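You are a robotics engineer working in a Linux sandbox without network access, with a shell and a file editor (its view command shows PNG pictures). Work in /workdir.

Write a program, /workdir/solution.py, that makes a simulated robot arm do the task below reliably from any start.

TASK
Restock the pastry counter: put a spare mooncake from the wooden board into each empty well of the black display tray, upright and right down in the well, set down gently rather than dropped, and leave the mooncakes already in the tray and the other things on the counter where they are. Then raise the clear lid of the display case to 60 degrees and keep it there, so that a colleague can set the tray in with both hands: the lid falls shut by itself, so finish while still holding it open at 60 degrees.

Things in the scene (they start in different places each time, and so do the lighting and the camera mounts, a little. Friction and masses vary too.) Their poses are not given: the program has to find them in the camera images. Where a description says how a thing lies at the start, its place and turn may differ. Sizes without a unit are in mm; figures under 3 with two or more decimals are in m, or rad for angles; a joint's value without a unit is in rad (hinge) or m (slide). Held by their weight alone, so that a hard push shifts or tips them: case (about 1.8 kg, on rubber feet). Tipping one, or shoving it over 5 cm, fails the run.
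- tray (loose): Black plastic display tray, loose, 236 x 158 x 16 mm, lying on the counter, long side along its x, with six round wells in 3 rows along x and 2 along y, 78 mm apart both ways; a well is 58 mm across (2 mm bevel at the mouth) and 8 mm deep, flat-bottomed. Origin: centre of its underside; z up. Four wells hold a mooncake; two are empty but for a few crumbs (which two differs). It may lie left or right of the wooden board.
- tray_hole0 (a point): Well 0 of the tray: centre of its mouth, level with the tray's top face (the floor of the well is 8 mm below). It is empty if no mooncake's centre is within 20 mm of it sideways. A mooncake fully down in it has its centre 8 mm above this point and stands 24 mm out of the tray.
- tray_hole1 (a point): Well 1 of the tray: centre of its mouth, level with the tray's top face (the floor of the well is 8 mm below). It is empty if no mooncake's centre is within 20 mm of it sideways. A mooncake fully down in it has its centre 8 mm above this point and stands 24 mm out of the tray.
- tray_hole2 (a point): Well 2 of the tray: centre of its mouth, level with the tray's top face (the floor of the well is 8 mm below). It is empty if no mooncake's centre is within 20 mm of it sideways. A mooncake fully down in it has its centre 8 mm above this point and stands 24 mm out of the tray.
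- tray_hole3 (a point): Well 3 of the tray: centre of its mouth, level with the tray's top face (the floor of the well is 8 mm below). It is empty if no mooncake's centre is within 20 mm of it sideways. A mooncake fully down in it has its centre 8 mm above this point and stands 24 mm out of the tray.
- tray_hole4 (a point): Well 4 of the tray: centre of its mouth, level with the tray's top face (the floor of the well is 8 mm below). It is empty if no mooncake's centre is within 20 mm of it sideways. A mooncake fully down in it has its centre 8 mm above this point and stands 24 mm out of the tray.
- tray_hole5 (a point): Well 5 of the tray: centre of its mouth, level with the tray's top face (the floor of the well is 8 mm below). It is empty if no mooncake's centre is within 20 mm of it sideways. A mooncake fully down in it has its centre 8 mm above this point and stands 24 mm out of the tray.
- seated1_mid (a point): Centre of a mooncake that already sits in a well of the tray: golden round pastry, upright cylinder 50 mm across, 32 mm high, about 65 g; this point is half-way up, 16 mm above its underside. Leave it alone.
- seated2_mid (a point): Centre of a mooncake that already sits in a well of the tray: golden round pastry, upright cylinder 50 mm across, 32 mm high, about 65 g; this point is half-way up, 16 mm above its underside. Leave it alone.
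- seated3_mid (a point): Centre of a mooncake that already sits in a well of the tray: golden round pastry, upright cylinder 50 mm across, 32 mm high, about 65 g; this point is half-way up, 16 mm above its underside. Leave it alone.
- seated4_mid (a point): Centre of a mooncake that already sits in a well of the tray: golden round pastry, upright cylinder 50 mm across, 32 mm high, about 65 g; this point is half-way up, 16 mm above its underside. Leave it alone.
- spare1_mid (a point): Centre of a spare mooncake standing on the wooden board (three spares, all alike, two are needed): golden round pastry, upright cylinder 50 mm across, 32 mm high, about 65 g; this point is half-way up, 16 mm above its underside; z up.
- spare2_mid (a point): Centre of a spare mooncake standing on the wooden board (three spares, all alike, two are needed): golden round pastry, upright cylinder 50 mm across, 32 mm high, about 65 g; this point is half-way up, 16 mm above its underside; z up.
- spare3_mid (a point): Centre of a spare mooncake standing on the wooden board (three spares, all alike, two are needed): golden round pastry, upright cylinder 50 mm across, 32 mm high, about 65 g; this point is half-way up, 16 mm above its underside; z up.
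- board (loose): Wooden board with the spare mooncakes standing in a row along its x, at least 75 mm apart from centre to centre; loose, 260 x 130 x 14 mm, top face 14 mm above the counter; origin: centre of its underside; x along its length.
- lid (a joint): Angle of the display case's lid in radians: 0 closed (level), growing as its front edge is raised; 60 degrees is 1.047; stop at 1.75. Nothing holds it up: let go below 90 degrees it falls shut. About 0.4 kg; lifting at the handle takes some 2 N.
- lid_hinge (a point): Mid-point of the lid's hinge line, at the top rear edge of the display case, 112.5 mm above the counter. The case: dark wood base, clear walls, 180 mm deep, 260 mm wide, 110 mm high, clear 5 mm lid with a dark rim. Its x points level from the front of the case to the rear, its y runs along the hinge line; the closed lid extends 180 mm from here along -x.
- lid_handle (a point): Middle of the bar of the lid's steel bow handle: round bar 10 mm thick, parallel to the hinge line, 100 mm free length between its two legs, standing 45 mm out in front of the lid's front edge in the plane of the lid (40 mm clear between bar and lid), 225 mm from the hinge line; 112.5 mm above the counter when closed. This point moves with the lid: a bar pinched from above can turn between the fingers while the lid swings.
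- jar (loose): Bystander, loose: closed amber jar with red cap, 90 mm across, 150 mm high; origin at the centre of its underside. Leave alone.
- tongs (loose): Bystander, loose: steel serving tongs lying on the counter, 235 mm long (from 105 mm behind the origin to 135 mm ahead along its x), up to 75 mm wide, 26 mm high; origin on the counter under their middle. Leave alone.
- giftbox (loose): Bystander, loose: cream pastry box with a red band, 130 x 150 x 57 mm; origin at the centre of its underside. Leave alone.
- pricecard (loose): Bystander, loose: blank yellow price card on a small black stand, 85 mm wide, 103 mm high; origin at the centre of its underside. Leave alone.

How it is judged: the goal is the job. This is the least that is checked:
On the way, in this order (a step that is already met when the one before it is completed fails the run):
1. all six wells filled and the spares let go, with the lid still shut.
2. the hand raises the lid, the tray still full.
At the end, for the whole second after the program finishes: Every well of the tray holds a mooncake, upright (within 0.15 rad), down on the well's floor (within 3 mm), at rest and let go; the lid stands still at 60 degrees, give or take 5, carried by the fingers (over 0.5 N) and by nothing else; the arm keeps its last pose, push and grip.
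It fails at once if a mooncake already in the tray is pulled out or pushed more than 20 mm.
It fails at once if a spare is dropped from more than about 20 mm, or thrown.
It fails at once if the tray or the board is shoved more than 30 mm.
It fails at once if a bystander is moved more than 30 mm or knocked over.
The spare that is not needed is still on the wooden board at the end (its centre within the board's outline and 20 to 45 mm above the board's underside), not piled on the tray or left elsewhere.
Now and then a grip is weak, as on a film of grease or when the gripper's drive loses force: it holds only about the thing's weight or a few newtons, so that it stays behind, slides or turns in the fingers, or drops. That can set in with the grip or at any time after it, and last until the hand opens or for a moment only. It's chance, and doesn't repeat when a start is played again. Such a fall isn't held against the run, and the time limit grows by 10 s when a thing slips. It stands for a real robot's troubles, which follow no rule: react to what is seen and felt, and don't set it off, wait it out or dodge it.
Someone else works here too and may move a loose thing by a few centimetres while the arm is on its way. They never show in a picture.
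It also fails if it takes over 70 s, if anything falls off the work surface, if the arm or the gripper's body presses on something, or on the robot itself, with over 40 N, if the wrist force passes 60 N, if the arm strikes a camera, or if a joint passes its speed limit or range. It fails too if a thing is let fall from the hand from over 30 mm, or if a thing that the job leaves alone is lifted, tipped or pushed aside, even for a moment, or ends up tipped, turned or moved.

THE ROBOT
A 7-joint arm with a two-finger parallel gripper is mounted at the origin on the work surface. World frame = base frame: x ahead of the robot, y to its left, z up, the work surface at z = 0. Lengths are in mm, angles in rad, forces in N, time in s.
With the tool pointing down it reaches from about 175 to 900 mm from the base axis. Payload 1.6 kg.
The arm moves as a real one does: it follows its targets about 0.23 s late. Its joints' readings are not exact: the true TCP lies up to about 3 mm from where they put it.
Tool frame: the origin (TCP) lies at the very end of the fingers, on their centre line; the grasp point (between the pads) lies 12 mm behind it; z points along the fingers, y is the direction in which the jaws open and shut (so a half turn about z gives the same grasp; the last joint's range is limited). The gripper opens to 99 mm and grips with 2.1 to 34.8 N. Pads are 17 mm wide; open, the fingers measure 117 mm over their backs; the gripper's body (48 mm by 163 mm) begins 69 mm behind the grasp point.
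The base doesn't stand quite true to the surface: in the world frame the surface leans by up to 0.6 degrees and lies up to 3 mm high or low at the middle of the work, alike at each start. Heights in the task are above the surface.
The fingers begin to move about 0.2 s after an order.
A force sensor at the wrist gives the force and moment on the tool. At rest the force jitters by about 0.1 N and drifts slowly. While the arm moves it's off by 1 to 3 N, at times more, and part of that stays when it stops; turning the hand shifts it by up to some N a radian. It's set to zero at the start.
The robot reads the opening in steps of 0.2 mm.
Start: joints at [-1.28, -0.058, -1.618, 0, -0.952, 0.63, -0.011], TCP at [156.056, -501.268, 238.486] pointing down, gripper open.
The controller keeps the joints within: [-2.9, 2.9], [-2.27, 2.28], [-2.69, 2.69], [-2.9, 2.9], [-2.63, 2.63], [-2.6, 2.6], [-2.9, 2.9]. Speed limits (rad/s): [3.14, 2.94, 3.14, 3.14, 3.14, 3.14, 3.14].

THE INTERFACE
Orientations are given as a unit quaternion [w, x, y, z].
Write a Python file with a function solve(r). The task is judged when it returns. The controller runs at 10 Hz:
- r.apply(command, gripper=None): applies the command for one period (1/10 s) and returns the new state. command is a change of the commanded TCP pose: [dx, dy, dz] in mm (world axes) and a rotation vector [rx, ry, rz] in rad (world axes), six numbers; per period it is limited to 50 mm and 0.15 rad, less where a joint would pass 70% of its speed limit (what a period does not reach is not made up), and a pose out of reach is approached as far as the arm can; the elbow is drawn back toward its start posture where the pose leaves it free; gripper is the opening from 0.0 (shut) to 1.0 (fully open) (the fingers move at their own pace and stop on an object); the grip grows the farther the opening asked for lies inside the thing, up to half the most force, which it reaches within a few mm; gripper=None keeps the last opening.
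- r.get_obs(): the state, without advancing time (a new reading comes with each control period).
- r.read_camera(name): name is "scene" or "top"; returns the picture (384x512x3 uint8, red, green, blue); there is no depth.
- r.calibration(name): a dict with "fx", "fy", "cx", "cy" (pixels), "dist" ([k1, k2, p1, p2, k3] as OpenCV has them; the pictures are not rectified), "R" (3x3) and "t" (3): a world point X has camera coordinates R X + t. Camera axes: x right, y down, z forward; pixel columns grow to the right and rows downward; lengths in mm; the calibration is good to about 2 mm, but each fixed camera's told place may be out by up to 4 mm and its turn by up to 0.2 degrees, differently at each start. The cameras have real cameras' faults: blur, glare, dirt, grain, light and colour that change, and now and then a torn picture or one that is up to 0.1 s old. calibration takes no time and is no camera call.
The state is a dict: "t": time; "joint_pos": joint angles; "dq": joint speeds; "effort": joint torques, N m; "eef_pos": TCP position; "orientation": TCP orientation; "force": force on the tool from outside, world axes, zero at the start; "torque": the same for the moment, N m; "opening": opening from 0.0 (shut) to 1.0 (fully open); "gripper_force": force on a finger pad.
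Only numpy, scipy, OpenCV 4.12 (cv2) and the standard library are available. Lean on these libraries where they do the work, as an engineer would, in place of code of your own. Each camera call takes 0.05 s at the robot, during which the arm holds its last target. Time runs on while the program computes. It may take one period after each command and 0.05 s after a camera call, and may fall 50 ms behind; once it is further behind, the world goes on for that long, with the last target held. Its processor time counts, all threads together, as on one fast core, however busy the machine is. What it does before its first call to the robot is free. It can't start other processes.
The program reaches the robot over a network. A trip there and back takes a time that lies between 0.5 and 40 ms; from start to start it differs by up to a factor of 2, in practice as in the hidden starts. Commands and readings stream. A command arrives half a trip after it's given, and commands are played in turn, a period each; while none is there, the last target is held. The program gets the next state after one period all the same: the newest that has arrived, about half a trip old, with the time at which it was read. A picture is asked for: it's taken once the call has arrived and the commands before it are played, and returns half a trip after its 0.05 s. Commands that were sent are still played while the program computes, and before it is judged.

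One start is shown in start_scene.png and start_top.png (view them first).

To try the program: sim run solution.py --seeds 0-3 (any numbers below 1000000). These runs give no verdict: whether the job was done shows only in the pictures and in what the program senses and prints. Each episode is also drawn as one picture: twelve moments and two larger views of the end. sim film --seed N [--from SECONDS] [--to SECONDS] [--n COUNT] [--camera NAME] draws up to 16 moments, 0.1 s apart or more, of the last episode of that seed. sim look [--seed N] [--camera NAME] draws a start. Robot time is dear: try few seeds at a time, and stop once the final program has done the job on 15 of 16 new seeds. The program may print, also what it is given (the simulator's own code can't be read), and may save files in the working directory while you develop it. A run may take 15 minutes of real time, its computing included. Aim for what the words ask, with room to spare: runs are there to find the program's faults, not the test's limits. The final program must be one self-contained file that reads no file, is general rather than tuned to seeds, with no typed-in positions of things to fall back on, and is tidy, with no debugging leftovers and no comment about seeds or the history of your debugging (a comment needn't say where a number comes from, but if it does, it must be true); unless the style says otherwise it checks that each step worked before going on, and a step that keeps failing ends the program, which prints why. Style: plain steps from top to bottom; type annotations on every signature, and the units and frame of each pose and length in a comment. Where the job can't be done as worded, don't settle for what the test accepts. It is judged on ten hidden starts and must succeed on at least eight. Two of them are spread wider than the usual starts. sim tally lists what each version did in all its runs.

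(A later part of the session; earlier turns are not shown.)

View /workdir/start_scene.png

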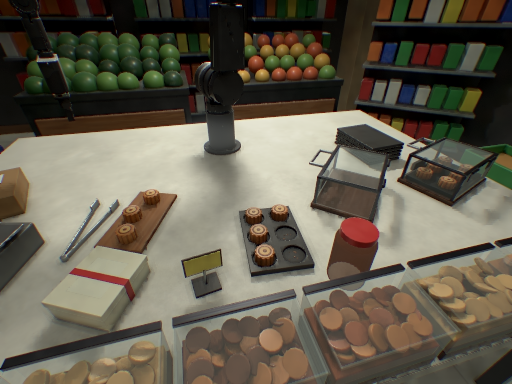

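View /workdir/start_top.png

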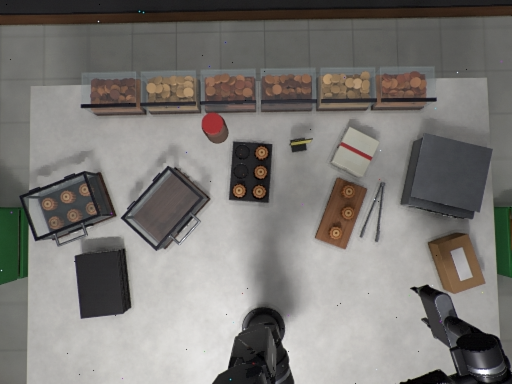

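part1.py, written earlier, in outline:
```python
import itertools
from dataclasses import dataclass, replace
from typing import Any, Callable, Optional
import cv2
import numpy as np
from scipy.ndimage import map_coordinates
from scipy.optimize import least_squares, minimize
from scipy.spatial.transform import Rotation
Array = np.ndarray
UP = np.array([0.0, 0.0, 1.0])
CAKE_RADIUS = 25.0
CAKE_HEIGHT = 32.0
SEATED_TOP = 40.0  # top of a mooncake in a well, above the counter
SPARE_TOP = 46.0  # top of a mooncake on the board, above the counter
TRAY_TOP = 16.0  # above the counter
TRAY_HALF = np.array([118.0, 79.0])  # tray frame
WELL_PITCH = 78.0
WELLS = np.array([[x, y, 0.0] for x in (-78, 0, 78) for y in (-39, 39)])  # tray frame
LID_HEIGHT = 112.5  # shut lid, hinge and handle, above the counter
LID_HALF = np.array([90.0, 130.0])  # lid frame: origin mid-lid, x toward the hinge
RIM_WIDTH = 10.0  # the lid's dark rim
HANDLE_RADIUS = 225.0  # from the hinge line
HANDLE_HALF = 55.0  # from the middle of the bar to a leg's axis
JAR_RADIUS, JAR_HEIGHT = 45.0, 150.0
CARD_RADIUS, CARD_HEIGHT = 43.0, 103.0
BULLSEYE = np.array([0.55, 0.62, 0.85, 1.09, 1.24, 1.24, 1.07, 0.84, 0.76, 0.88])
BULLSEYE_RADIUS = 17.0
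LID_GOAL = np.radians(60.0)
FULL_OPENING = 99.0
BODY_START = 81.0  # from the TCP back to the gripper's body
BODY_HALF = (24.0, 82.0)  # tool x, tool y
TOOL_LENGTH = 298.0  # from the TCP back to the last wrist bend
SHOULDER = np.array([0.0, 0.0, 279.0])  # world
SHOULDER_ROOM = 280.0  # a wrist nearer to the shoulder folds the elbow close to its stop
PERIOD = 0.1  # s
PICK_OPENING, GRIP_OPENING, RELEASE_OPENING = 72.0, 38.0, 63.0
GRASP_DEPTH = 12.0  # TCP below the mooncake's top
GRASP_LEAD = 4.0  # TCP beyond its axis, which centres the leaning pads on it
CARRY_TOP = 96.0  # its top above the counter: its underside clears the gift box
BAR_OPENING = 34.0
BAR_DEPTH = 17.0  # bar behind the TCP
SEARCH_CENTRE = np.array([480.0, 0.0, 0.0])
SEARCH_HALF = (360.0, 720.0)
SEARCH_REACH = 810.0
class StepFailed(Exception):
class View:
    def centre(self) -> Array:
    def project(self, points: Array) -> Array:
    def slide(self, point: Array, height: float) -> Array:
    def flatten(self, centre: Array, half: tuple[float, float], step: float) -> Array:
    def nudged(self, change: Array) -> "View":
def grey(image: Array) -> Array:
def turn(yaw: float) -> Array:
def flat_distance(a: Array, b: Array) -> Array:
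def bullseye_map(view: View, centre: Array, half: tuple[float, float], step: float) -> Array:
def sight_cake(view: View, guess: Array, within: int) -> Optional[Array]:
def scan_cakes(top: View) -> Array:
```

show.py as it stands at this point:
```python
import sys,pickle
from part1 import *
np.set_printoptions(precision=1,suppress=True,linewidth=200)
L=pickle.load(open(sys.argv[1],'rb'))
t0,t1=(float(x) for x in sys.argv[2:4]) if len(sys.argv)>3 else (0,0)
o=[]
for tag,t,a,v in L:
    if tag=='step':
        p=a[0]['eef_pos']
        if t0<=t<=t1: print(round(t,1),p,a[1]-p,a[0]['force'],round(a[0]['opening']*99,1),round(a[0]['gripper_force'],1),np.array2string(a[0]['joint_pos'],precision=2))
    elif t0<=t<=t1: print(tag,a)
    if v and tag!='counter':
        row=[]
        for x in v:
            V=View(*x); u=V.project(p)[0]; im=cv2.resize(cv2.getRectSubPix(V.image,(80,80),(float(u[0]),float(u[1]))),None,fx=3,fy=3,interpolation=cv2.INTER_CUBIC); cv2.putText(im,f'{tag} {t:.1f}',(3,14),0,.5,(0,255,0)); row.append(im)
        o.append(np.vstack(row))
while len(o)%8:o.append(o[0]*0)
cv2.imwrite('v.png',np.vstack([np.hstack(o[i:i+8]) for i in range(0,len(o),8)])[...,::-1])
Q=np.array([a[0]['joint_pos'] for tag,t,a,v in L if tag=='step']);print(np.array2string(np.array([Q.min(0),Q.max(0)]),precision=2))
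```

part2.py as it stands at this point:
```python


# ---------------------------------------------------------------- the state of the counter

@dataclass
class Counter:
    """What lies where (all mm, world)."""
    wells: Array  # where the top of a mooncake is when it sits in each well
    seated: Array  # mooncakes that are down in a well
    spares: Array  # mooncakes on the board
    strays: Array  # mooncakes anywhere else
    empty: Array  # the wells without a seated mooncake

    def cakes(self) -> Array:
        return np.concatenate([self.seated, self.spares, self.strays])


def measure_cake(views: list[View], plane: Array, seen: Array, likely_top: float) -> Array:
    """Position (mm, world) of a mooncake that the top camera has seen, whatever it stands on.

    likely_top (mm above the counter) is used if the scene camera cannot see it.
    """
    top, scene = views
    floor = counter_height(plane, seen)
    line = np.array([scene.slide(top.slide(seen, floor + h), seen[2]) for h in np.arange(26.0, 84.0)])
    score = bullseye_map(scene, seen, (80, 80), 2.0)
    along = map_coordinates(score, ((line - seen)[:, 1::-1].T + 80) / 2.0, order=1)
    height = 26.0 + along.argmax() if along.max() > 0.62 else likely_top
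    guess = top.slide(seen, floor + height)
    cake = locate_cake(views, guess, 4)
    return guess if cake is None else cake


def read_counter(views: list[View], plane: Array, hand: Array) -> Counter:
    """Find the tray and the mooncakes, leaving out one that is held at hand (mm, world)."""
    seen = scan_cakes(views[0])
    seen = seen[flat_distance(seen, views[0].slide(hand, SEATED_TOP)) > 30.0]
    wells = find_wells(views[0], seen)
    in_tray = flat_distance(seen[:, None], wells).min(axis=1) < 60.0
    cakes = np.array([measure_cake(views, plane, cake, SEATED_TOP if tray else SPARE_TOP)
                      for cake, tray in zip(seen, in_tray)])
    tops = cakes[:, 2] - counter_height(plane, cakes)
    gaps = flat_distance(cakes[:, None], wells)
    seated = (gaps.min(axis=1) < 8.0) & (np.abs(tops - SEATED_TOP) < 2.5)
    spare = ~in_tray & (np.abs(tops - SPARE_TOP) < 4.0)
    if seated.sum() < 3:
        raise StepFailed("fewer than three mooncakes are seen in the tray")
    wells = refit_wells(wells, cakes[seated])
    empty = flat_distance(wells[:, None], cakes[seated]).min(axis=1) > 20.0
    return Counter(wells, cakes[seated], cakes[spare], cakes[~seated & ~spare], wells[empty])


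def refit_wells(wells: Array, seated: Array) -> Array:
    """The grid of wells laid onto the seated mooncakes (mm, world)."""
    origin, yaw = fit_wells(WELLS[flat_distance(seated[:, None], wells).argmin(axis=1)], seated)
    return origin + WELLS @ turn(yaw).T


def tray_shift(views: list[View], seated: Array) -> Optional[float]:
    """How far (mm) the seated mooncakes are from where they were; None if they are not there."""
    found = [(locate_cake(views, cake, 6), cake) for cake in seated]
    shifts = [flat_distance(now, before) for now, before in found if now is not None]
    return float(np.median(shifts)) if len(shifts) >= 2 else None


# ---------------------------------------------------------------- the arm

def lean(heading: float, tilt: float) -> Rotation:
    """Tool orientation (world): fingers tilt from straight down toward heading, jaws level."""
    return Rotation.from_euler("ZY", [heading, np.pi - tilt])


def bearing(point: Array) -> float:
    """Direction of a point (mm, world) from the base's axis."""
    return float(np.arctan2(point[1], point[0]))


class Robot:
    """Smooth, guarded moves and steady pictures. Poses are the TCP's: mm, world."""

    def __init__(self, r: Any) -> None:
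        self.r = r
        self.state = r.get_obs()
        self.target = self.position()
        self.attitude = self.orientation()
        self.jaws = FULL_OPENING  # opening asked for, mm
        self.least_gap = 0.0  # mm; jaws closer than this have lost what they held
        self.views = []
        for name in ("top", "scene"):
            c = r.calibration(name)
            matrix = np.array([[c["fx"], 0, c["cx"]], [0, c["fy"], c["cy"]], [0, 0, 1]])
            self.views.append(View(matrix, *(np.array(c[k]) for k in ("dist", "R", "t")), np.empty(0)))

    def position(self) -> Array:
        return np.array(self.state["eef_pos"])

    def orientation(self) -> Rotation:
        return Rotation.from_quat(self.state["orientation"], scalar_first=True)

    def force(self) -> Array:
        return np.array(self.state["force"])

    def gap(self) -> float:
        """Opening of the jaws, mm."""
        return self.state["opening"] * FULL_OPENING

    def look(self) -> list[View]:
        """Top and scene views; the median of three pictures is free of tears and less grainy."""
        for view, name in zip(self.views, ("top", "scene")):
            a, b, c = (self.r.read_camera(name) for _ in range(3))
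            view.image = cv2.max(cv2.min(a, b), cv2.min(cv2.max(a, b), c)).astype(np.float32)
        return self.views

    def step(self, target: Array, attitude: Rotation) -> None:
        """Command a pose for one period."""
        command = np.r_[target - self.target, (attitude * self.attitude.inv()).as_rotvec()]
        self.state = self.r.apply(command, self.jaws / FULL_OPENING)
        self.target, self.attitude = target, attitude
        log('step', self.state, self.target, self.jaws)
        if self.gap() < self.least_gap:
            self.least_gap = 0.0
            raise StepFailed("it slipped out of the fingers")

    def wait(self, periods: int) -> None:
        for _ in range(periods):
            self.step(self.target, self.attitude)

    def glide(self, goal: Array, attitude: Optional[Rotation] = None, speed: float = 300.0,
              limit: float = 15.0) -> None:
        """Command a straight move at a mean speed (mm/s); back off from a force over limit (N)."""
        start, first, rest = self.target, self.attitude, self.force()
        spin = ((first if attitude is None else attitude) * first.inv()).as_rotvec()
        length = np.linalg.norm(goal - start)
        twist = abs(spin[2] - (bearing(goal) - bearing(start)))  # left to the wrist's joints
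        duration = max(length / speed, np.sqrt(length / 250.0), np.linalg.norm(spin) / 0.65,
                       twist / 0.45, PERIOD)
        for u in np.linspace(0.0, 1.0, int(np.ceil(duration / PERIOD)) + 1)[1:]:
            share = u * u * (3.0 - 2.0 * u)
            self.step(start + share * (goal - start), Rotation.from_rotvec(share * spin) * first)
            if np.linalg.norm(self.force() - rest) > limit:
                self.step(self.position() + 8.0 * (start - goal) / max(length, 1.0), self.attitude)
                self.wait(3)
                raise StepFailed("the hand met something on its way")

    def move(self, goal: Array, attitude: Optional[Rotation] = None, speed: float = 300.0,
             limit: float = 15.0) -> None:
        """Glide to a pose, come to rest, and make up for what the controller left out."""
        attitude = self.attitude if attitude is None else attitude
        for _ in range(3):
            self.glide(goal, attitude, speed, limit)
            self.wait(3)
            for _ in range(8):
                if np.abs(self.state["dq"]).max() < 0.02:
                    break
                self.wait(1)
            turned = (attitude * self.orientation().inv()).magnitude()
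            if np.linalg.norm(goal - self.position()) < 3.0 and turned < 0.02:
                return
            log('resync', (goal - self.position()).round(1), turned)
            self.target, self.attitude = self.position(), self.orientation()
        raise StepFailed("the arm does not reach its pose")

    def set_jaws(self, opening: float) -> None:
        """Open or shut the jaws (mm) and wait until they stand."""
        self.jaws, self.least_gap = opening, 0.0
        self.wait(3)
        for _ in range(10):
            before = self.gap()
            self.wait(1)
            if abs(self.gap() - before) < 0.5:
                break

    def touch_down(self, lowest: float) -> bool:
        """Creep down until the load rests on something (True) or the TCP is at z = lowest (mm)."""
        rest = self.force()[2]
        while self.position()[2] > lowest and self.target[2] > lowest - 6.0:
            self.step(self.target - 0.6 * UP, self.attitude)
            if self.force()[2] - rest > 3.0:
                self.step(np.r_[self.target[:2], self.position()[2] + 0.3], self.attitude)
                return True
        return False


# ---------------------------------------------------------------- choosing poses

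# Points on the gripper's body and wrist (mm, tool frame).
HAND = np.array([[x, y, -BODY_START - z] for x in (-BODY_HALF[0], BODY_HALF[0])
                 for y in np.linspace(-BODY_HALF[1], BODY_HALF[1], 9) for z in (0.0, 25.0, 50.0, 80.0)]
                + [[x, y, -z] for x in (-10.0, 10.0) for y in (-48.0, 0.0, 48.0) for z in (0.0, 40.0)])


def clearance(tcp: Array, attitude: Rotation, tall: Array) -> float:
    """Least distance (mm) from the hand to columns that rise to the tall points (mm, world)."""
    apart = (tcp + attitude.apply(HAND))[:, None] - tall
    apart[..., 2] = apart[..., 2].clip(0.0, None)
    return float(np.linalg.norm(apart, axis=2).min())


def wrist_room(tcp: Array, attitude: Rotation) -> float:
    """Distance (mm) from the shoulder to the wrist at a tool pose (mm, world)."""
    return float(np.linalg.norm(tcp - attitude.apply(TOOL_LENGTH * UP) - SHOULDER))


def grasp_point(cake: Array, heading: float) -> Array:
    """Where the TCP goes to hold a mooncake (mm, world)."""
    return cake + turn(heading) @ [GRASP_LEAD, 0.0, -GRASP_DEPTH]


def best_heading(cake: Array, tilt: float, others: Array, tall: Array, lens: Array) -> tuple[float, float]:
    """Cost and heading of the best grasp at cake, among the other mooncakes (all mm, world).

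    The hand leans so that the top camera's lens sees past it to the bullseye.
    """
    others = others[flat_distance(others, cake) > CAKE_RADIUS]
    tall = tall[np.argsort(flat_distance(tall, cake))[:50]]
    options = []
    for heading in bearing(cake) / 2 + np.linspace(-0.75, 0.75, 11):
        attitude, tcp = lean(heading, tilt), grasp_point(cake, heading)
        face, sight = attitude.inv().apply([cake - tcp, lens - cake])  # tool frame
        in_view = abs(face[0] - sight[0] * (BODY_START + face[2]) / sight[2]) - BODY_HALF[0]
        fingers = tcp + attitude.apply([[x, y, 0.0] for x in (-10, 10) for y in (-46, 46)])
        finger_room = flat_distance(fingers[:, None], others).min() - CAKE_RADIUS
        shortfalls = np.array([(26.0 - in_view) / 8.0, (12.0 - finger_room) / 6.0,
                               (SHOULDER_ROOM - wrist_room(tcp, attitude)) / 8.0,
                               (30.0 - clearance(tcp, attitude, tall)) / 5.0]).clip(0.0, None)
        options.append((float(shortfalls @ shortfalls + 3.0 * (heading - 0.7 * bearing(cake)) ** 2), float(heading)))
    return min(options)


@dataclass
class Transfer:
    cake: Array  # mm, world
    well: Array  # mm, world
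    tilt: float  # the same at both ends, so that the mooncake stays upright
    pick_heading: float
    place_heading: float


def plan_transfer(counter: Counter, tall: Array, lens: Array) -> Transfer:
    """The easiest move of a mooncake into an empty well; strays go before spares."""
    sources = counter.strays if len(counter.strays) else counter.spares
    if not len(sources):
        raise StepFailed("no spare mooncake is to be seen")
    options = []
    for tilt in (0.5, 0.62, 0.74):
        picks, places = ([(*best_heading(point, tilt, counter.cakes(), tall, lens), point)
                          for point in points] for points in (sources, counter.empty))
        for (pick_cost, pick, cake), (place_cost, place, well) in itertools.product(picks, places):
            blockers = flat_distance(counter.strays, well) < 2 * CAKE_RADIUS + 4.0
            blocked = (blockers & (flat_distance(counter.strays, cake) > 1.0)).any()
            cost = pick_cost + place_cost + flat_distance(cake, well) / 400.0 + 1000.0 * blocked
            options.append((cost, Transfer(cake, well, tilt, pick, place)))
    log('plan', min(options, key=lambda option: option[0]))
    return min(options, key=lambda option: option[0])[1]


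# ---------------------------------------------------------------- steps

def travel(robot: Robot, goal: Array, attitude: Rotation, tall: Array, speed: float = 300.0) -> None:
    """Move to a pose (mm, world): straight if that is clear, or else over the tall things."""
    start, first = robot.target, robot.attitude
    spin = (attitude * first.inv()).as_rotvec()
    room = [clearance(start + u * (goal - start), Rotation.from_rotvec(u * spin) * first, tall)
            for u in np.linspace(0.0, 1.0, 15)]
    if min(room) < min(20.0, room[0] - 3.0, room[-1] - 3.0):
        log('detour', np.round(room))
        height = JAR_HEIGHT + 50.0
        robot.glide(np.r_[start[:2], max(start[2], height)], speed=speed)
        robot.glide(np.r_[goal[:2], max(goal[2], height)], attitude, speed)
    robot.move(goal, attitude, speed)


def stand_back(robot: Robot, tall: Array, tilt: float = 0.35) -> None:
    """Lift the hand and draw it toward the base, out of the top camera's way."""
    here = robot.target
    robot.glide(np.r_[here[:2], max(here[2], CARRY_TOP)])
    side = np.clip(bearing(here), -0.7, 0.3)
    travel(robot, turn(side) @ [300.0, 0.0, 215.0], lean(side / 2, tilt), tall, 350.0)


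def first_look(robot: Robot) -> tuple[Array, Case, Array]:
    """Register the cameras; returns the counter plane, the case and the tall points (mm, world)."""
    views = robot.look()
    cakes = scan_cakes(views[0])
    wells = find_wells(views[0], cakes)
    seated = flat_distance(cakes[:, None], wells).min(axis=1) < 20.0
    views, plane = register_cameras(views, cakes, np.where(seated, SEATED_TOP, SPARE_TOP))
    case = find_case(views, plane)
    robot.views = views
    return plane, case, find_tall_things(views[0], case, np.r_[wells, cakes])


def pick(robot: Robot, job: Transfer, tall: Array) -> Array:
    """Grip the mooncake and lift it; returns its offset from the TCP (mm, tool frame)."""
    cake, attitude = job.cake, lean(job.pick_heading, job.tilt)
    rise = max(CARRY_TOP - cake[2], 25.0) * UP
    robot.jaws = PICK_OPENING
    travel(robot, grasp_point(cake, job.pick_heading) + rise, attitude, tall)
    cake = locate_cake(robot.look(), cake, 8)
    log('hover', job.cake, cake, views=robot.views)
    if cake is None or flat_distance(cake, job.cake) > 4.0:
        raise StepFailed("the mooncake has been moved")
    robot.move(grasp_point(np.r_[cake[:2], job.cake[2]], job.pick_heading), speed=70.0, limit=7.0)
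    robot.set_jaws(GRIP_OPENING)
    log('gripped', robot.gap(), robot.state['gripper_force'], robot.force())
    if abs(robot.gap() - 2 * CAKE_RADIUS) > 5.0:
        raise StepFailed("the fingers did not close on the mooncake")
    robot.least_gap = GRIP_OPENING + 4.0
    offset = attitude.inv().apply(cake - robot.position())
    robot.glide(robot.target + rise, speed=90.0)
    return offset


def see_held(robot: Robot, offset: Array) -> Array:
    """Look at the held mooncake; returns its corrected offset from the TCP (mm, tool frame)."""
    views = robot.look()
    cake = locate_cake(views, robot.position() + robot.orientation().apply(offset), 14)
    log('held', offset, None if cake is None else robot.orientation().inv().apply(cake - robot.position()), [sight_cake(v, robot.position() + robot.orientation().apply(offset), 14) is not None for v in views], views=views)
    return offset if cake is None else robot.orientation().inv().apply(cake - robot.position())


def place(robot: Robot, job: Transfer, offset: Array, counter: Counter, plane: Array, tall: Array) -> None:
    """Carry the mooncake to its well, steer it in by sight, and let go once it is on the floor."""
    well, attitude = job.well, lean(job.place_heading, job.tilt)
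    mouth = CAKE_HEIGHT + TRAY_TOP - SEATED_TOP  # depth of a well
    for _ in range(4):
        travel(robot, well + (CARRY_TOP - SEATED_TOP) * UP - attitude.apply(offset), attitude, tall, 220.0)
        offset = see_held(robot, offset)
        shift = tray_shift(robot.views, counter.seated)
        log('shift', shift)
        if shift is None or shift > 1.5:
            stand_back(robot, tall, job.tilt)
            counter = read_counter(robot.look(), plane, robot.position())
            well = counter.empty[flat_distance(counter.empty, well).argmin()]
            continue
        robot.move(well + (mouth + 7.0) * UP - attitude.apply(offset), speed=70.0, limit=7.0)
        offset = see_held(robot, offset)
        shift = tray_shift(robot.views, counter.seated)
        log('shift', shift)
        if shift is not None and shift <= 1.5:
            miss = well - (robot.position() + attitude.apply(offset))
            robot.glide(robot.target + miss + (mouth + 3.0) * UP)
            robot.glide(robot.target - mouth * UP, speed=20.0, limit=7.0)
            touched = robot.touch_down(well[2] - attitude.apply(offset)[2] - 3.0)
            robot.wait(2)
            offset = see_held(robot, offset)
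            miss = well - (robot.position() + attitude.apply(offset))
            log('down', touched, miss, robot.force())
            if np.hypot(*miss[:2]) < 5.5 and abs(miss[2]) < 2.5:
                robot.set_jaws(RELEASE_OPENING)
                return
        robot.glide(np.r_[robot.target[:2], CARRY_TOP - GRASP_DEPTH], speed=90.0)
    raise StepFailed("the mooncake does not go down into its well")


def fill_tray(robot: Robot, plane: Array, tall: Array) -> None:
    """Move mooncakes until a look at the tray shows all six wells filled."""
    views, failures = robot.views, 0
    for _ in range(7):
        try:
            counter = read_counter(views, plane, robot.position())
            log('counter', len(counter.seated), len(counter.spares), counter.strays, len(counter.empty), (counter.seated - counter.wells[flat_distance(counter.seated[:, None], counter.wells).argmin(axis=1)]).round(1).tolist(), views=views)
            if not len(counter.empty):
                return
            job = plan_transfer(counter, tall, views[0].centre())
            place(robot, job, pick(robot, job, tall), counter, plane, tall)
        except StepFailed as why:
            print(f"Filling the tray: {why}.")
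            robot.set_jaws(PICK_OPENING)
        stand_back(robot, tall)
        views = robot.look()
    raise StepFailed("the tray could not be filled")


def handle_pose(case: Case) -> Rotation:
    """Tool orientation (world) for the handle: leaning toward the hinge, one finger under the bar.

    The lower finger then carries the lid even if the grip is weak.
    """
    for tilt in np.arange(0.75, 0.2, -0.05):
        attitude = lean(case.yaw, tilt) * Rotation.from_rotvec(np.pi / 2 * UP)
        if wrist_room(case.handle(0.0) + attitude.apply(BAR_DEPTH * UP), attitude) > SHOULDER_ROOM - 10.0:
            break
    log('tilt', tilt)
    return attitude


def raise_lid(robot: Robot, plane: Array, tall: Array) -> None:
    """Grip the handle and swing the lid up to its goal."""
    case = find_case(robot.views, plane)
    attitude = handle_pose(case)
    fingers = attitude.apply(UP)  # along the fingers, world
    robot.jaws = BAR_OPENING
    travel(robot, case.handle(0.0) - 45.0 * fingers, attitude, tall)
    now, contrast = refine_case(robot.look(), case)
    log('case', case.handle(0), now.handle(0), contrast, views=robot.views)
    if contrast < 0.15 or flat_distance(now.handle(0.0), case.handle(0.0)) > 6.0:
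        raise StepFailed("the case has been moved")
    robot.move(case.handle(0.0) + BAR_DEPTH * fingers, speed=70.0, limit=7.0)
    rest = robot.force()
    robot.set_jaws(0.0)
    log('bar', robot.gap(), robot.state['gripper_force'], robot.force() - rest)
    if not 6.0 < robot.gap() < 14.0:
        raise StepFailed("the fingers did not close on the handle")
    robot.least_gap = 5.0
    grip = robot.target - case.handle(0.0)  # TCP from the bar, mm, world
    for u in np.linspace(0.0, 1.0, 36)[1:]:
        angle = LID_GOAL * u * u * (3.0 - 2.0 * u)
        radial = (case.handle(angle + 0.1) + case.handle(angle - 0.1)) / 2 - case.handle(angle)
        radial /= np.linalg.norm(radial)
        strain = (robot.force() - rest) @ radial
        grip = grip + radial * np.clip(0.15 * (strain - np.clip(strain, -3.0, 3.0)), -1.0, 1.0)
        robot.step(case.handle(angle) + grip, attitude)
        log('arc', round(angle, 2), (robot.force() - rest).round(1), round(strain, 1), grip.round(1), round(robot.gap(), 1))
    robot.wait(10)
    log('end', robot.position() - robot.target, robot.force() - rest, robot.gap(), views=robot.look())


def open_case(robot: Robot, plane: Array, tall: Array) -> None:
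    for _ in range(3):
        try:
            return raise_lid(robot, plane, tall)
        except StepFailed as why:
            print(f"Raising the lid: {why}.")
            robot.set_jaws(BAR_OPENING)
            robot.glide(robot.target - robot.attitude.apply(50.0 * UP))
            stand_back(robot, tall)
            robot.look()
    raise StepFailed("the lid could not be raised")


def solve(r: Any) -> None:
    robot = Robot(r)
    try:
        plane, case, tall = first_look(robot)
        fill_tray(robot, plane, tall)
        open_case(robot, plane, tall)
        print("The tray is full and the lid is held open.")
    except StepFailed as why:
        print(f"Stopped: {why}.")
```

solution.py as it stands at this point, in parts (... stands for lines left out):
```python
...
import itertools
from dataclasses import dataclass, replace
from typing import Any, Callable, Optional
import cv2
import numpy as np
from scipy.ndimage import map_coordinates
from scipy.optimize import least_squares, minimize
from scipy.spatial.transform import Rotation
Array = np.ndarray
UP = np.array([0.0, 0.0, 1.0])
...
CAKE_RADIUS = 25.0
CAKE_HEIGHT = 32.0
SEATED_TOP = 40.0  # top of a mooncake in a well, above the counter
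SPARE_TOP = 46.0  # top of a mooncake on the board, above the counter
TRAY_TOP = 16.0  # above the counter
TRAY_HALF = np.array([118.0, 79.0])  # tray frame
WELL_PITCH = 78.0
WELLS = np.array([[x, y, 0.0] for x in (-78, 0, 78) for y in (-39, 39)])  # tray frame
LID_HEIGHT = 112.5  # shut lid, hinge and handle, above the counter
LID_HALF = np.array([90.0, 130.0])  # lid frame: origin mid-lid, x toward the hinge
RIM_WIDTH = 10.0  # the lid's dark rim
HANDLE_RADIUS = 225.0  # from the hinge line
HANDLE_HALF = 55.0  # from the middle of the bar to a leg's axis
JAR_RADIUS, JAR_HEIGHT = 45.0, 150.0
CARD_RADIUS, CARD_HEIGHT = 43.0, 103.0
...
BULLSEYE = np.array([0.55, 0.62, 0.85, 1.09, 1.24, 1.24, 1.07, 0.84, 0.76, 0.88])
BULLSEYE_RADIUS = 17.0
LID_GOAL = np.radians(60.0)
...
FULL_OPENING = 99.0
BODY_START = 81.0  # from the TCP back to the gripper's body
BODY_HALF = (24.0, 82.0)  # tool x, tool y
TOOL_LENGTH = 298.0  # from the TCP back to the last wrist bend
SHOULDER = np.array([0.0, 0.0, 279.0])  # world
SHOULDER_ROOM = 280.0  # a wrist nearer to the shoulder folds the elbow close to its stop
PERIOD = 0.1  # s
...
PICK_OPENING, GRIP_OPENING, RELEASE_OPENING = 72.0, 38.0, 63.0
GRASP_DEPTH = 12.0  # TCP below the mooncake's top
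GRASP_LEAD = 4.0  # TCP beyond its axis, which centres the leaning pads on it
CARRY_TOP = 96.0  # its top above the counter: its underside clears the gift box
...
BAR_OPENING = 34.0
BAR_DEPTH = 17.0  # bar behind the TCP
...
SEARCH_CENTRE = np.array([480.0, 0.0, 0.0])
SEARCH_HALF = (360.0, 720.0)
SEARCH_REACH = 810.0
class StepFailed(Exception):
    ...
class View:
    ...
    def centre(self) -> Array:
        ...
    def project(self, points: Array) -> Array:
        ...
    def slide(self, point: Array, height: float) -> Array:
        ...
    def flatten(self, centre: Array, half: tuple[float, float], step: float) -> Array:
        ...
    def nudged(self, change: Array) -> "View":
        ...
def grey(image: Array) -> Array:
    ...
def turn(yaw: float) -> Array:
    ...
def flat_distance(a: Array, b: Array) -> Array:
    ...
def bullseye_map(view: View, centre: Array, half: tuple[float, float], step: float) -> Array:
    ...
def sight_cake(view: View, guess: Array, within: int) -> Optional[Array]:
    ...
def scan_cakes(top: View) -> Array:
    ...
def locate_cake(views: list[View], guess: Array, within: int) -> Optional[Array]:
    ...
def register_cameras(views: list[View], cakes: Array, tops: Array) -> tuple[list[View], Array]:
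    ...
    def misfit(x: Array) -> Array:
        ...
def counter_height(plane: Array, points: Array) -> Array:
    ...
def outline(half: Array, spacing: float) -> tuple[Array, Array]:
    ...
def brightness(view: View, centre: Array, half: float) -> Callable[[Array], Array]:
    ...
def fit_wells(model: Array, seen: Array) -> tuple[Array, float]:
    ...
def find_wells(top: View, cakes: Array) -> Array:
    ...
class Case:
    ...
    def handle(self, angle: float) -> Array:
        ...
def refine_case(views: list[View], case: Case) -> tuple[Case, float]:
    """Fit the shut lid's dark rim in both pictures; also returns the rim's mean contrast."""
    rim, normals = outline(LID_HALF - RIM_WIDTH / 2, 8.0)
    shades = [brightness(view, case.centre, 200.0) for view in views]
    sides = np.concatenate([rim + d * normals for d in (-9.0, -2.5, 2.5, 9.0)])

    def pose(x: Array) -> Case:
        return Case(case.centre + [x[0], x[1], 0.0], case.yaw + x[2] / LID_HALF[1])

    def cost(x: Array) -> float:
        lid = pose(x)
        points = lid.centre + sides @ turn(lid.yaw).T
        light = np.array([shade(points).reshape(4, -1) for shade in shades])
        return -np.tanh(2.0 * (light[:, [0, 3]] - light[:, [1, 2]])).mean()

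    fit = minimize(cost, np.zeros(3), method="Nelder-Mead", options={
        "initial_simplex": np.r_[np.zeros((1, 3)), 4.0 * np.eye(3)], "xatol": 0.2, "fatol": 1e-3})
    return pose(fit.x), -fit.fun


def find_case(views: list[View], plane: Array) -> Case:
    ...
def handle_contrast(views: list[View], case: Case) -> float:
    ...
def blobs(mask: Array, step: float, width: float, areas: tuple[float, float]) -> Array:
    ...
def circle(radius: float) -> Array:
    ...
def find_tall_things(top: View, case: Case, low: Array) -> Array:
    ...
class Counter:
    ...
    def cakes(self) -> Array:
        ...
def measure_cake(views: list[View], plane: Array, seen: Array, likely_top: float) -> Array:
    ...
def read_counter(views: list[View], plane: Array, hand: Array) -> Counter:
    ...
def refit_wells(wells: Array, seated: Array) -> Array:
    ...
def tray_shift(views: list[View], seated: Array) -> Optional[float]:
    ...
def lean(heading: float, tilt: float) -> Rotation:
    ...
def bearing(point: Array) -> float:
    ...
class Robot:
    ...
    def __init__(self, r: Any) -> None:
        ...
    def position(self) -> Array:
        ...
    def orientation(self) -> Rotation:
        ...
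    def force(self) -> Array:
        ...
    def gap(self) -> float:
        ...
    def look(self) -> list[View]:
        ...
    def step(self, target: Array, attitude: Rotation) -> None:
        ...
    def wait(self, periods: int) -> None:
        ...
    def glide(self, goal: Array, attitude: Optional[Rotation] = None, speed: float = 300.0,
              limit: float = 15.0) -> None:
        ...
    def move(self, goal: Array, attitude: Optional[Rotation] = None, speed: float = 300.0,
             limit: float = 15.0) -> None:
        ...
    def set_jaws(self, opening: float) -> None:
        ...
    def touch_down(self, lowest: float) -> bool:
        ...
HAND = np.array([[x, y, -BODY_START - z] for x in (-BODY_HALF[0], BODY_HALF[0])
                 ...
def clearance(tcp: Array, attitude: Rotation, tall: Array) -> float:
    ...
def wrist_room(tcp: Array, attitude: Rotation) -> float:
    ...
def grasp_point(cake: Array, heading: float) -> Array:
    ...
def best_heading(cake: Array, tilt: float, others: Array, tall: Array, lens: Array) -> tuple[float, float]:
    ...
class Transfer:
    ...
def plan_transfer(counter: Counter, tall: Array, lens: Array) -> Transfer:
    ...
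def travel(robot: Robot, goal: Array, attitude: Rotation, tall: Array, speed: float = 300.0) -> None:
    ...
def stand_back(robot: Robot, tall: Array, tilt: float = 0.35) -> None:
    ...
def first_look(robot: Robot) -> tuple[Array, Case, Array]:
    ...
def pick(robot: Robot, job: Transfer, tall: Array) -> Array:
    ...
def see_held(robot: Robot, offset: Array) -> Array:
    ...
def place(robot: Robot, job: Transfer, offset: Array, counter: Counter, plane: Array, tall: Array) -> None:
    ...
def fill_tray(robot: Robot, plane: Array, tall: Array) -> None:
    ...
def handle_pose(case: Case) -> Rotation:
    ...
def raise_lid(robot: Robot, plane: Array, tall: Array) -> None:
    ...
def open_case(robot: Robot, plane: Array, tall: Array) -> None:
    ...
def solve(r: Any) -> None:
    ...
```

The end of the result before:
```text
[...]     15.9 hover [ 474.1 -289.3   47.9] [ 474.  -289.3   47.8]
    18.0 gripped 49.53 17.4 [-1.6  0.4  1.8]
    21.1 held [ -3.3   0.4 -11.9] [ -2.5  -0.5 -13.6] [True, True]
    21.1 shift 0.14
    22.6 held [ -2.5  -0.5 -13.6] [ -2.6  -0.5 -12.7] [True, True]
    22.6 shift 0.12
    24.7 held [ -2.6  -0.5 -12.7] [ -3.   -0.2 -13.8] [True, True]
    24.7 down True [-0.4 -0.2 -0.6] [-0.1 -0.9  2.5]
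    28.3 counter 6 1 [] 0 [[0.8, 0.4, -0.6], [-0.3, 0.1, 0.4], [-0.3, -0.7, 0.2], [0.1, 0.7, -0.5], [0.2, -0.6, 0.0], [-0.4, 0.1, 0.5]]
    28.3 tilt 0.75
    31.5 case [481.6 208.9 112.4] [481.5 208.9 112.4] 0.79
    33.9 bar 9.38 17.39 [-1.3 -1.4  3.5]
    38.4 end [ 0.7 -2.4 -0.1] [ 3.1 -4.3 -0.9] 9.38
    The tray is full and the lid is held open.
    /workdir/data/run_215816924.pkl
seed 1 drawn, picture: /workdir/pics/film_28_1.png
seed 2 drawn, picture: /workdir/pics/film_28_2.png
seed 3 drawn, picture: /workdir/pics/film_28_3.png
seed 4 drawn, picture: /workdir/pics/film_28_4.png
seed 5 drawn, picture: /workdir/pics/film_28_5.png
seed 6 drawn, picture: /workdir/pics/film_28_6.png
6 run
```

```bash
cd /workdir; sed -i "s/log('case', case.handle(0), now.handle(0), contrast,/log('case', case.handle(0), now.handle(0), contrast, case.yaw,/" part2.py; cat > lid.py <<'E'
import sys,pickle,glob,os
from part1 import *
np.set_printoptions(precision=1,suppress=True,linewidth=200)
def lidpts(c,a):
    rim=outline(LID_HALF-5,8.)[0]; r=90-rim[:,0]
    return c.centre+np.c_[90-r*np.cos(a),rim[:,1],r*np.sin(a)]@turn(c.yaw).T
o=[]
for f in sys.argv[1:]:
    L=pickle.load(open(f,'rb')); 
    V=[View(*x[:4],x[4].astype(np.float32)) for x in [l for l in L if l[0]=='case'][-1][3]]
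    c=find_case(V,np.array([.4,-.0028,-.0033]))
    E=[View(*x[:4],x[4].astype(np.float32)) for x in [l for l in L if l[3]][-1][3]]
    B=[cv2.GaussianBlur(np.minimum(cv2.morphologyEx(np.log(grey(v.image)+10),cv2.MORPH_BLACKHAT,np.ones((7,7))),.4),(0,0),.8) for v in E]
    sc=lambda x:-sum(map_coordinates(b,v.project(lidpts(Case(c.centre+[x[0],x[1],0],c.yaw+x[2]/150),x[3]/150))[:,::-1].T,order=1).mean() for b,v in zip(B,E))
    x=min(([0,0,0,a*150] for a in np.radians(np.arange(30,85,1.))),key=sc)
    x=minimize(sc,x,method='Nelder-Mead',options={'initial_simplex':x+np.r_[np.zeros((1,4)),5*np.eye(4)]}).x
    print(f,'lid deg',round(np.degrees(x[3]/150),1),'shift',x[:3],round(sc(x),2))
    row=[]
    for v in E:
        u=v.project(c.centre+60*UP)[0]; im=cv2.resize(cv2.getRectSubPix(v.image,(160,160),tuple(map(float,u))),None,fx=2,fy=2,interpolation=cv2.INTER_CUBIC)
        for p in v.project(lidpts(Case(c.centre+[x[0],x[1],0],c.yaw+x[2]/150),x[3]/150))[::3]: cv2.circle(im,tuple(((p-u+80)*2).astype(int).tolist()),1,(0,255,0),-1)
        row.append(im)
    o.append(np.hstack(row))
while len(o)%3:o.append(o[0]*0)
cv2.imwrite('v.png',np.vstack([np.hstack(o[i:i+3]) for i in range(0,len(o),3)])[...,::-1].clip(0,255).astype(np.uint8))
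E
python3 lid.py data/run_*.pkl; python3 show.py data/run_215734901.pkl 35.7 38.1 | head -30;python3 lid.py data/run_*.pkl >/dev/null; sim tally
```

View /workdir/v.png

```text
data/run_215588348.pkl lid deg 60.3 shift [-0.9  1.6  0.3] -0.65
data/run_215726081.pkl lid deg 60.7 shift [ 4.1 -2.6 -0.8] -0.61
data/run_215732473.pkl lid deg 60.4 shift [-0.9 -0.9 -1.8] -0.6
data/run_215733445.pkl lid deg 60.8 shift [ 3.2 -1.5  2. ] -0.67
data/run_215734901.pkl lid deg 59.2 shift [18.5 -8.6 -2.3] -0.5
data/run_215816796.pkl lid deg 60.6 shift [-2.6  1.9 -0.3] -0.66
data/run_215816924.pkl lid deg 60.3 shift [ 1.3 -1.2 -0.8] -0.62
35.7 [315.4 288.4 146.3] [ 0.1  0.9 -0.2] [ 0.3 -0.2 -0.1] 34.0 0.0 [ 0.48 -1.   -2.56  0.3  -1.14 -0.25  1.12]
35.8 [315.6 288.8 146.5] [-0.1  0.6 -0.3] [ 0.3 -0.1  0.3] 34.0 0.0 [ 0.48 -1.   -2.56  0.3  -1.14 -0.25  1.12]
case (array([336.3, 311.9, 113.2]), array([336.3, 311.9, 113.2]), np.float64(0.3932705223560333))
36.4 [315.5 289.2 146.2] [ 1.   1.2 -1.6] [ 0.  -0.   0.2] 34.0 0.0 [ 0.48 -1.   -2.56  0.3  -1.14 -0.25  1.12]
36.5 [315.9 289.5 146.1] [ 3.2  3.8 -5.7] [-0.3 -0.5  0.1] 34.0 0.0 [ 0.48 -1.   -2.56  0.3  -1.14 -0.25  1.12]
36.5 [317.3 290.7 145.2] [  5.7   6.7 -10.8] [-0.   0.   0.7] 34.0 0.0 [ 0.48 -0.99 -2.56  0.3  -1.13 -0.25  1.12]
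36.6 [319.5 293.1 142.1] [  8.    9.2 -14.8] [-0.5 -0.5  1.1] 34.0 0.0 [ 0.49 -0.97 -2.56  0.3  -1.11 -0.26  1.12]
36.8 [322.6 296.4 136.5] [  9.7  11.1 -16.8] [-1.1 -0.4  0.9] 34.0 0.0 [ 0.5  -0.94 -2.56  0.3  -1.09 -0.26  1.12]
36.9 [326.4 300.4 129.5] [ 10.4  12.  -16.9] [ 0.3  0.4 -0.2] 34.0 0.0 [ 0.51 -0.91 -2.56  0.3  -1.06 -0.27  1.12]
37.0 [330.2 304.9 121.7] [ 10.3  11.6 -15.1] [-0.9  0.9 -0.3] 34.0 0.0 [ 0.52 -0.87 -2.56  0.3  -1.03 -0.27  1.12]
37.0 [333.9 309.4 113.9] [  9.3  10.  -11.5] [1.  1.1 0. ] 34.0 0.0 [ 0.53 -0.83 -2.56  0.31 -0.99 -0.27  1.11]
37.1 [337.4 313.4 107.3] [ 6.7  7.1 -6.5] [ 1.3 -0.3 -0.7] 34.0 0.0 [ 0.53 -0.8  -2.55  0.31 -0.97 -0.28  1.11]
37.2 [340.  316.4 102.6] [ 4.2  4.1 -1.8] [-0.1  0.2 -0.4] 34.0 0.0 [ 0.54 -0.77 -2.55  0.32 -0.94 -0.28  1.1 ]
37.4 [341.9 318.3 100.8] [ 2.2  2.1 -0. ] [-0.2  1.   0.7] 34.0 0.0 [ 0.54 -0.76 -2.55  0.32 -0.93 -0.28  1.1 ]
37.5 [343.3 319.4 101.1] [ 0.9  1.  -0.3] [-0.7  0.1  0. ] 34.0 0.0 [ 0.54 -0.75 -2.55  0.32 -0.93 -0.28  1.1 ]
37.5 [344.1 320.  101.6] [ 0.1  0.4 -0.8] [-0.5 -0.   0.4] 34.0 0.0 [ 0.54 -0.75 -2.55  0.32 -0.92 -0.28  1.1 ]
37.6 [344.3 320.2 101.7] [-0.2  0.2 -0.9] [-0.1 -0.2  0.5] 34.0 0.0 [ 0.54 -0.75 -2.55  0.32 -0.92 -0.28  1.1 ]
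37.8 [344.4 320.3 101.5] [-0.2  0.1 -0.7] [-0.  -0.1  0.3] 34.0 0.0 [ 0.54 -0.75 -2.55  0.32 -0.92 -0.28  1.1 ]
37.9 [344.3 320.3 101.2] [-0.1  0.1 -0.4] [ 0.1 -0.2  0.7] 23.1 0.0 [ 0.54 -0.75 -2.55  0.32 -0.92 -0.28  1.1 ]
38.0 [345.8 321.4 103.1] [-1.6 -1.  -2.3] [1.1 0.6 2.4] 9.4 17.4 [ 0.54 -0.75 -2.55  0.33 -0.92 -0.29  1.1 ]
38.0 [345.8 321.4 103.1] [-1.6 -0.9 -2.3] [0.5 1.3 3.1] 9.4 17.4 [ 0.54 -0.75 -2.55  0.33 -0.92 -0.29  1.1 ]
bar (9.382627118644068, 17.383486032485962, array([1. , 1.3, 2.7]))
[[-1.28 -1.23 -2.57 -0.14 -1.49 -0.29 -1.45]
 [ 0.68 -0.06 -1.62  0.96 -0.48  0.63  1.39]]
version 1, cap.py: 2 runs, on seeds 0-1; peak wrist force 0 N, highest fall 0 mm, largest shift of a thing to be left alone 0 mm
version 2, cap.py: 18 runs, on seeds 2-19; peak wrist force 0 N, highest fall 0 mm, largest shift of a thing to be left alone 0 mm
version 3, exp1.py: 1 runs, on seeds 0; peak wrist force 0 N, highest fall 0 mm, largest shift of a thing to be left alone 0 mm
version 4, dev.py: 1 runs, on seeds 0; peak wrist force 12 N, highest fall 0 mm, largest shift of a thing to be left alone 0 mm
version 5, dev.py: 6 runs, on seeds 1-6; peak wrist force 9 N, highest fall 0 mm, largest shift of a thing to be left alone 0 mm
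The program as it stands hasn't run.
```

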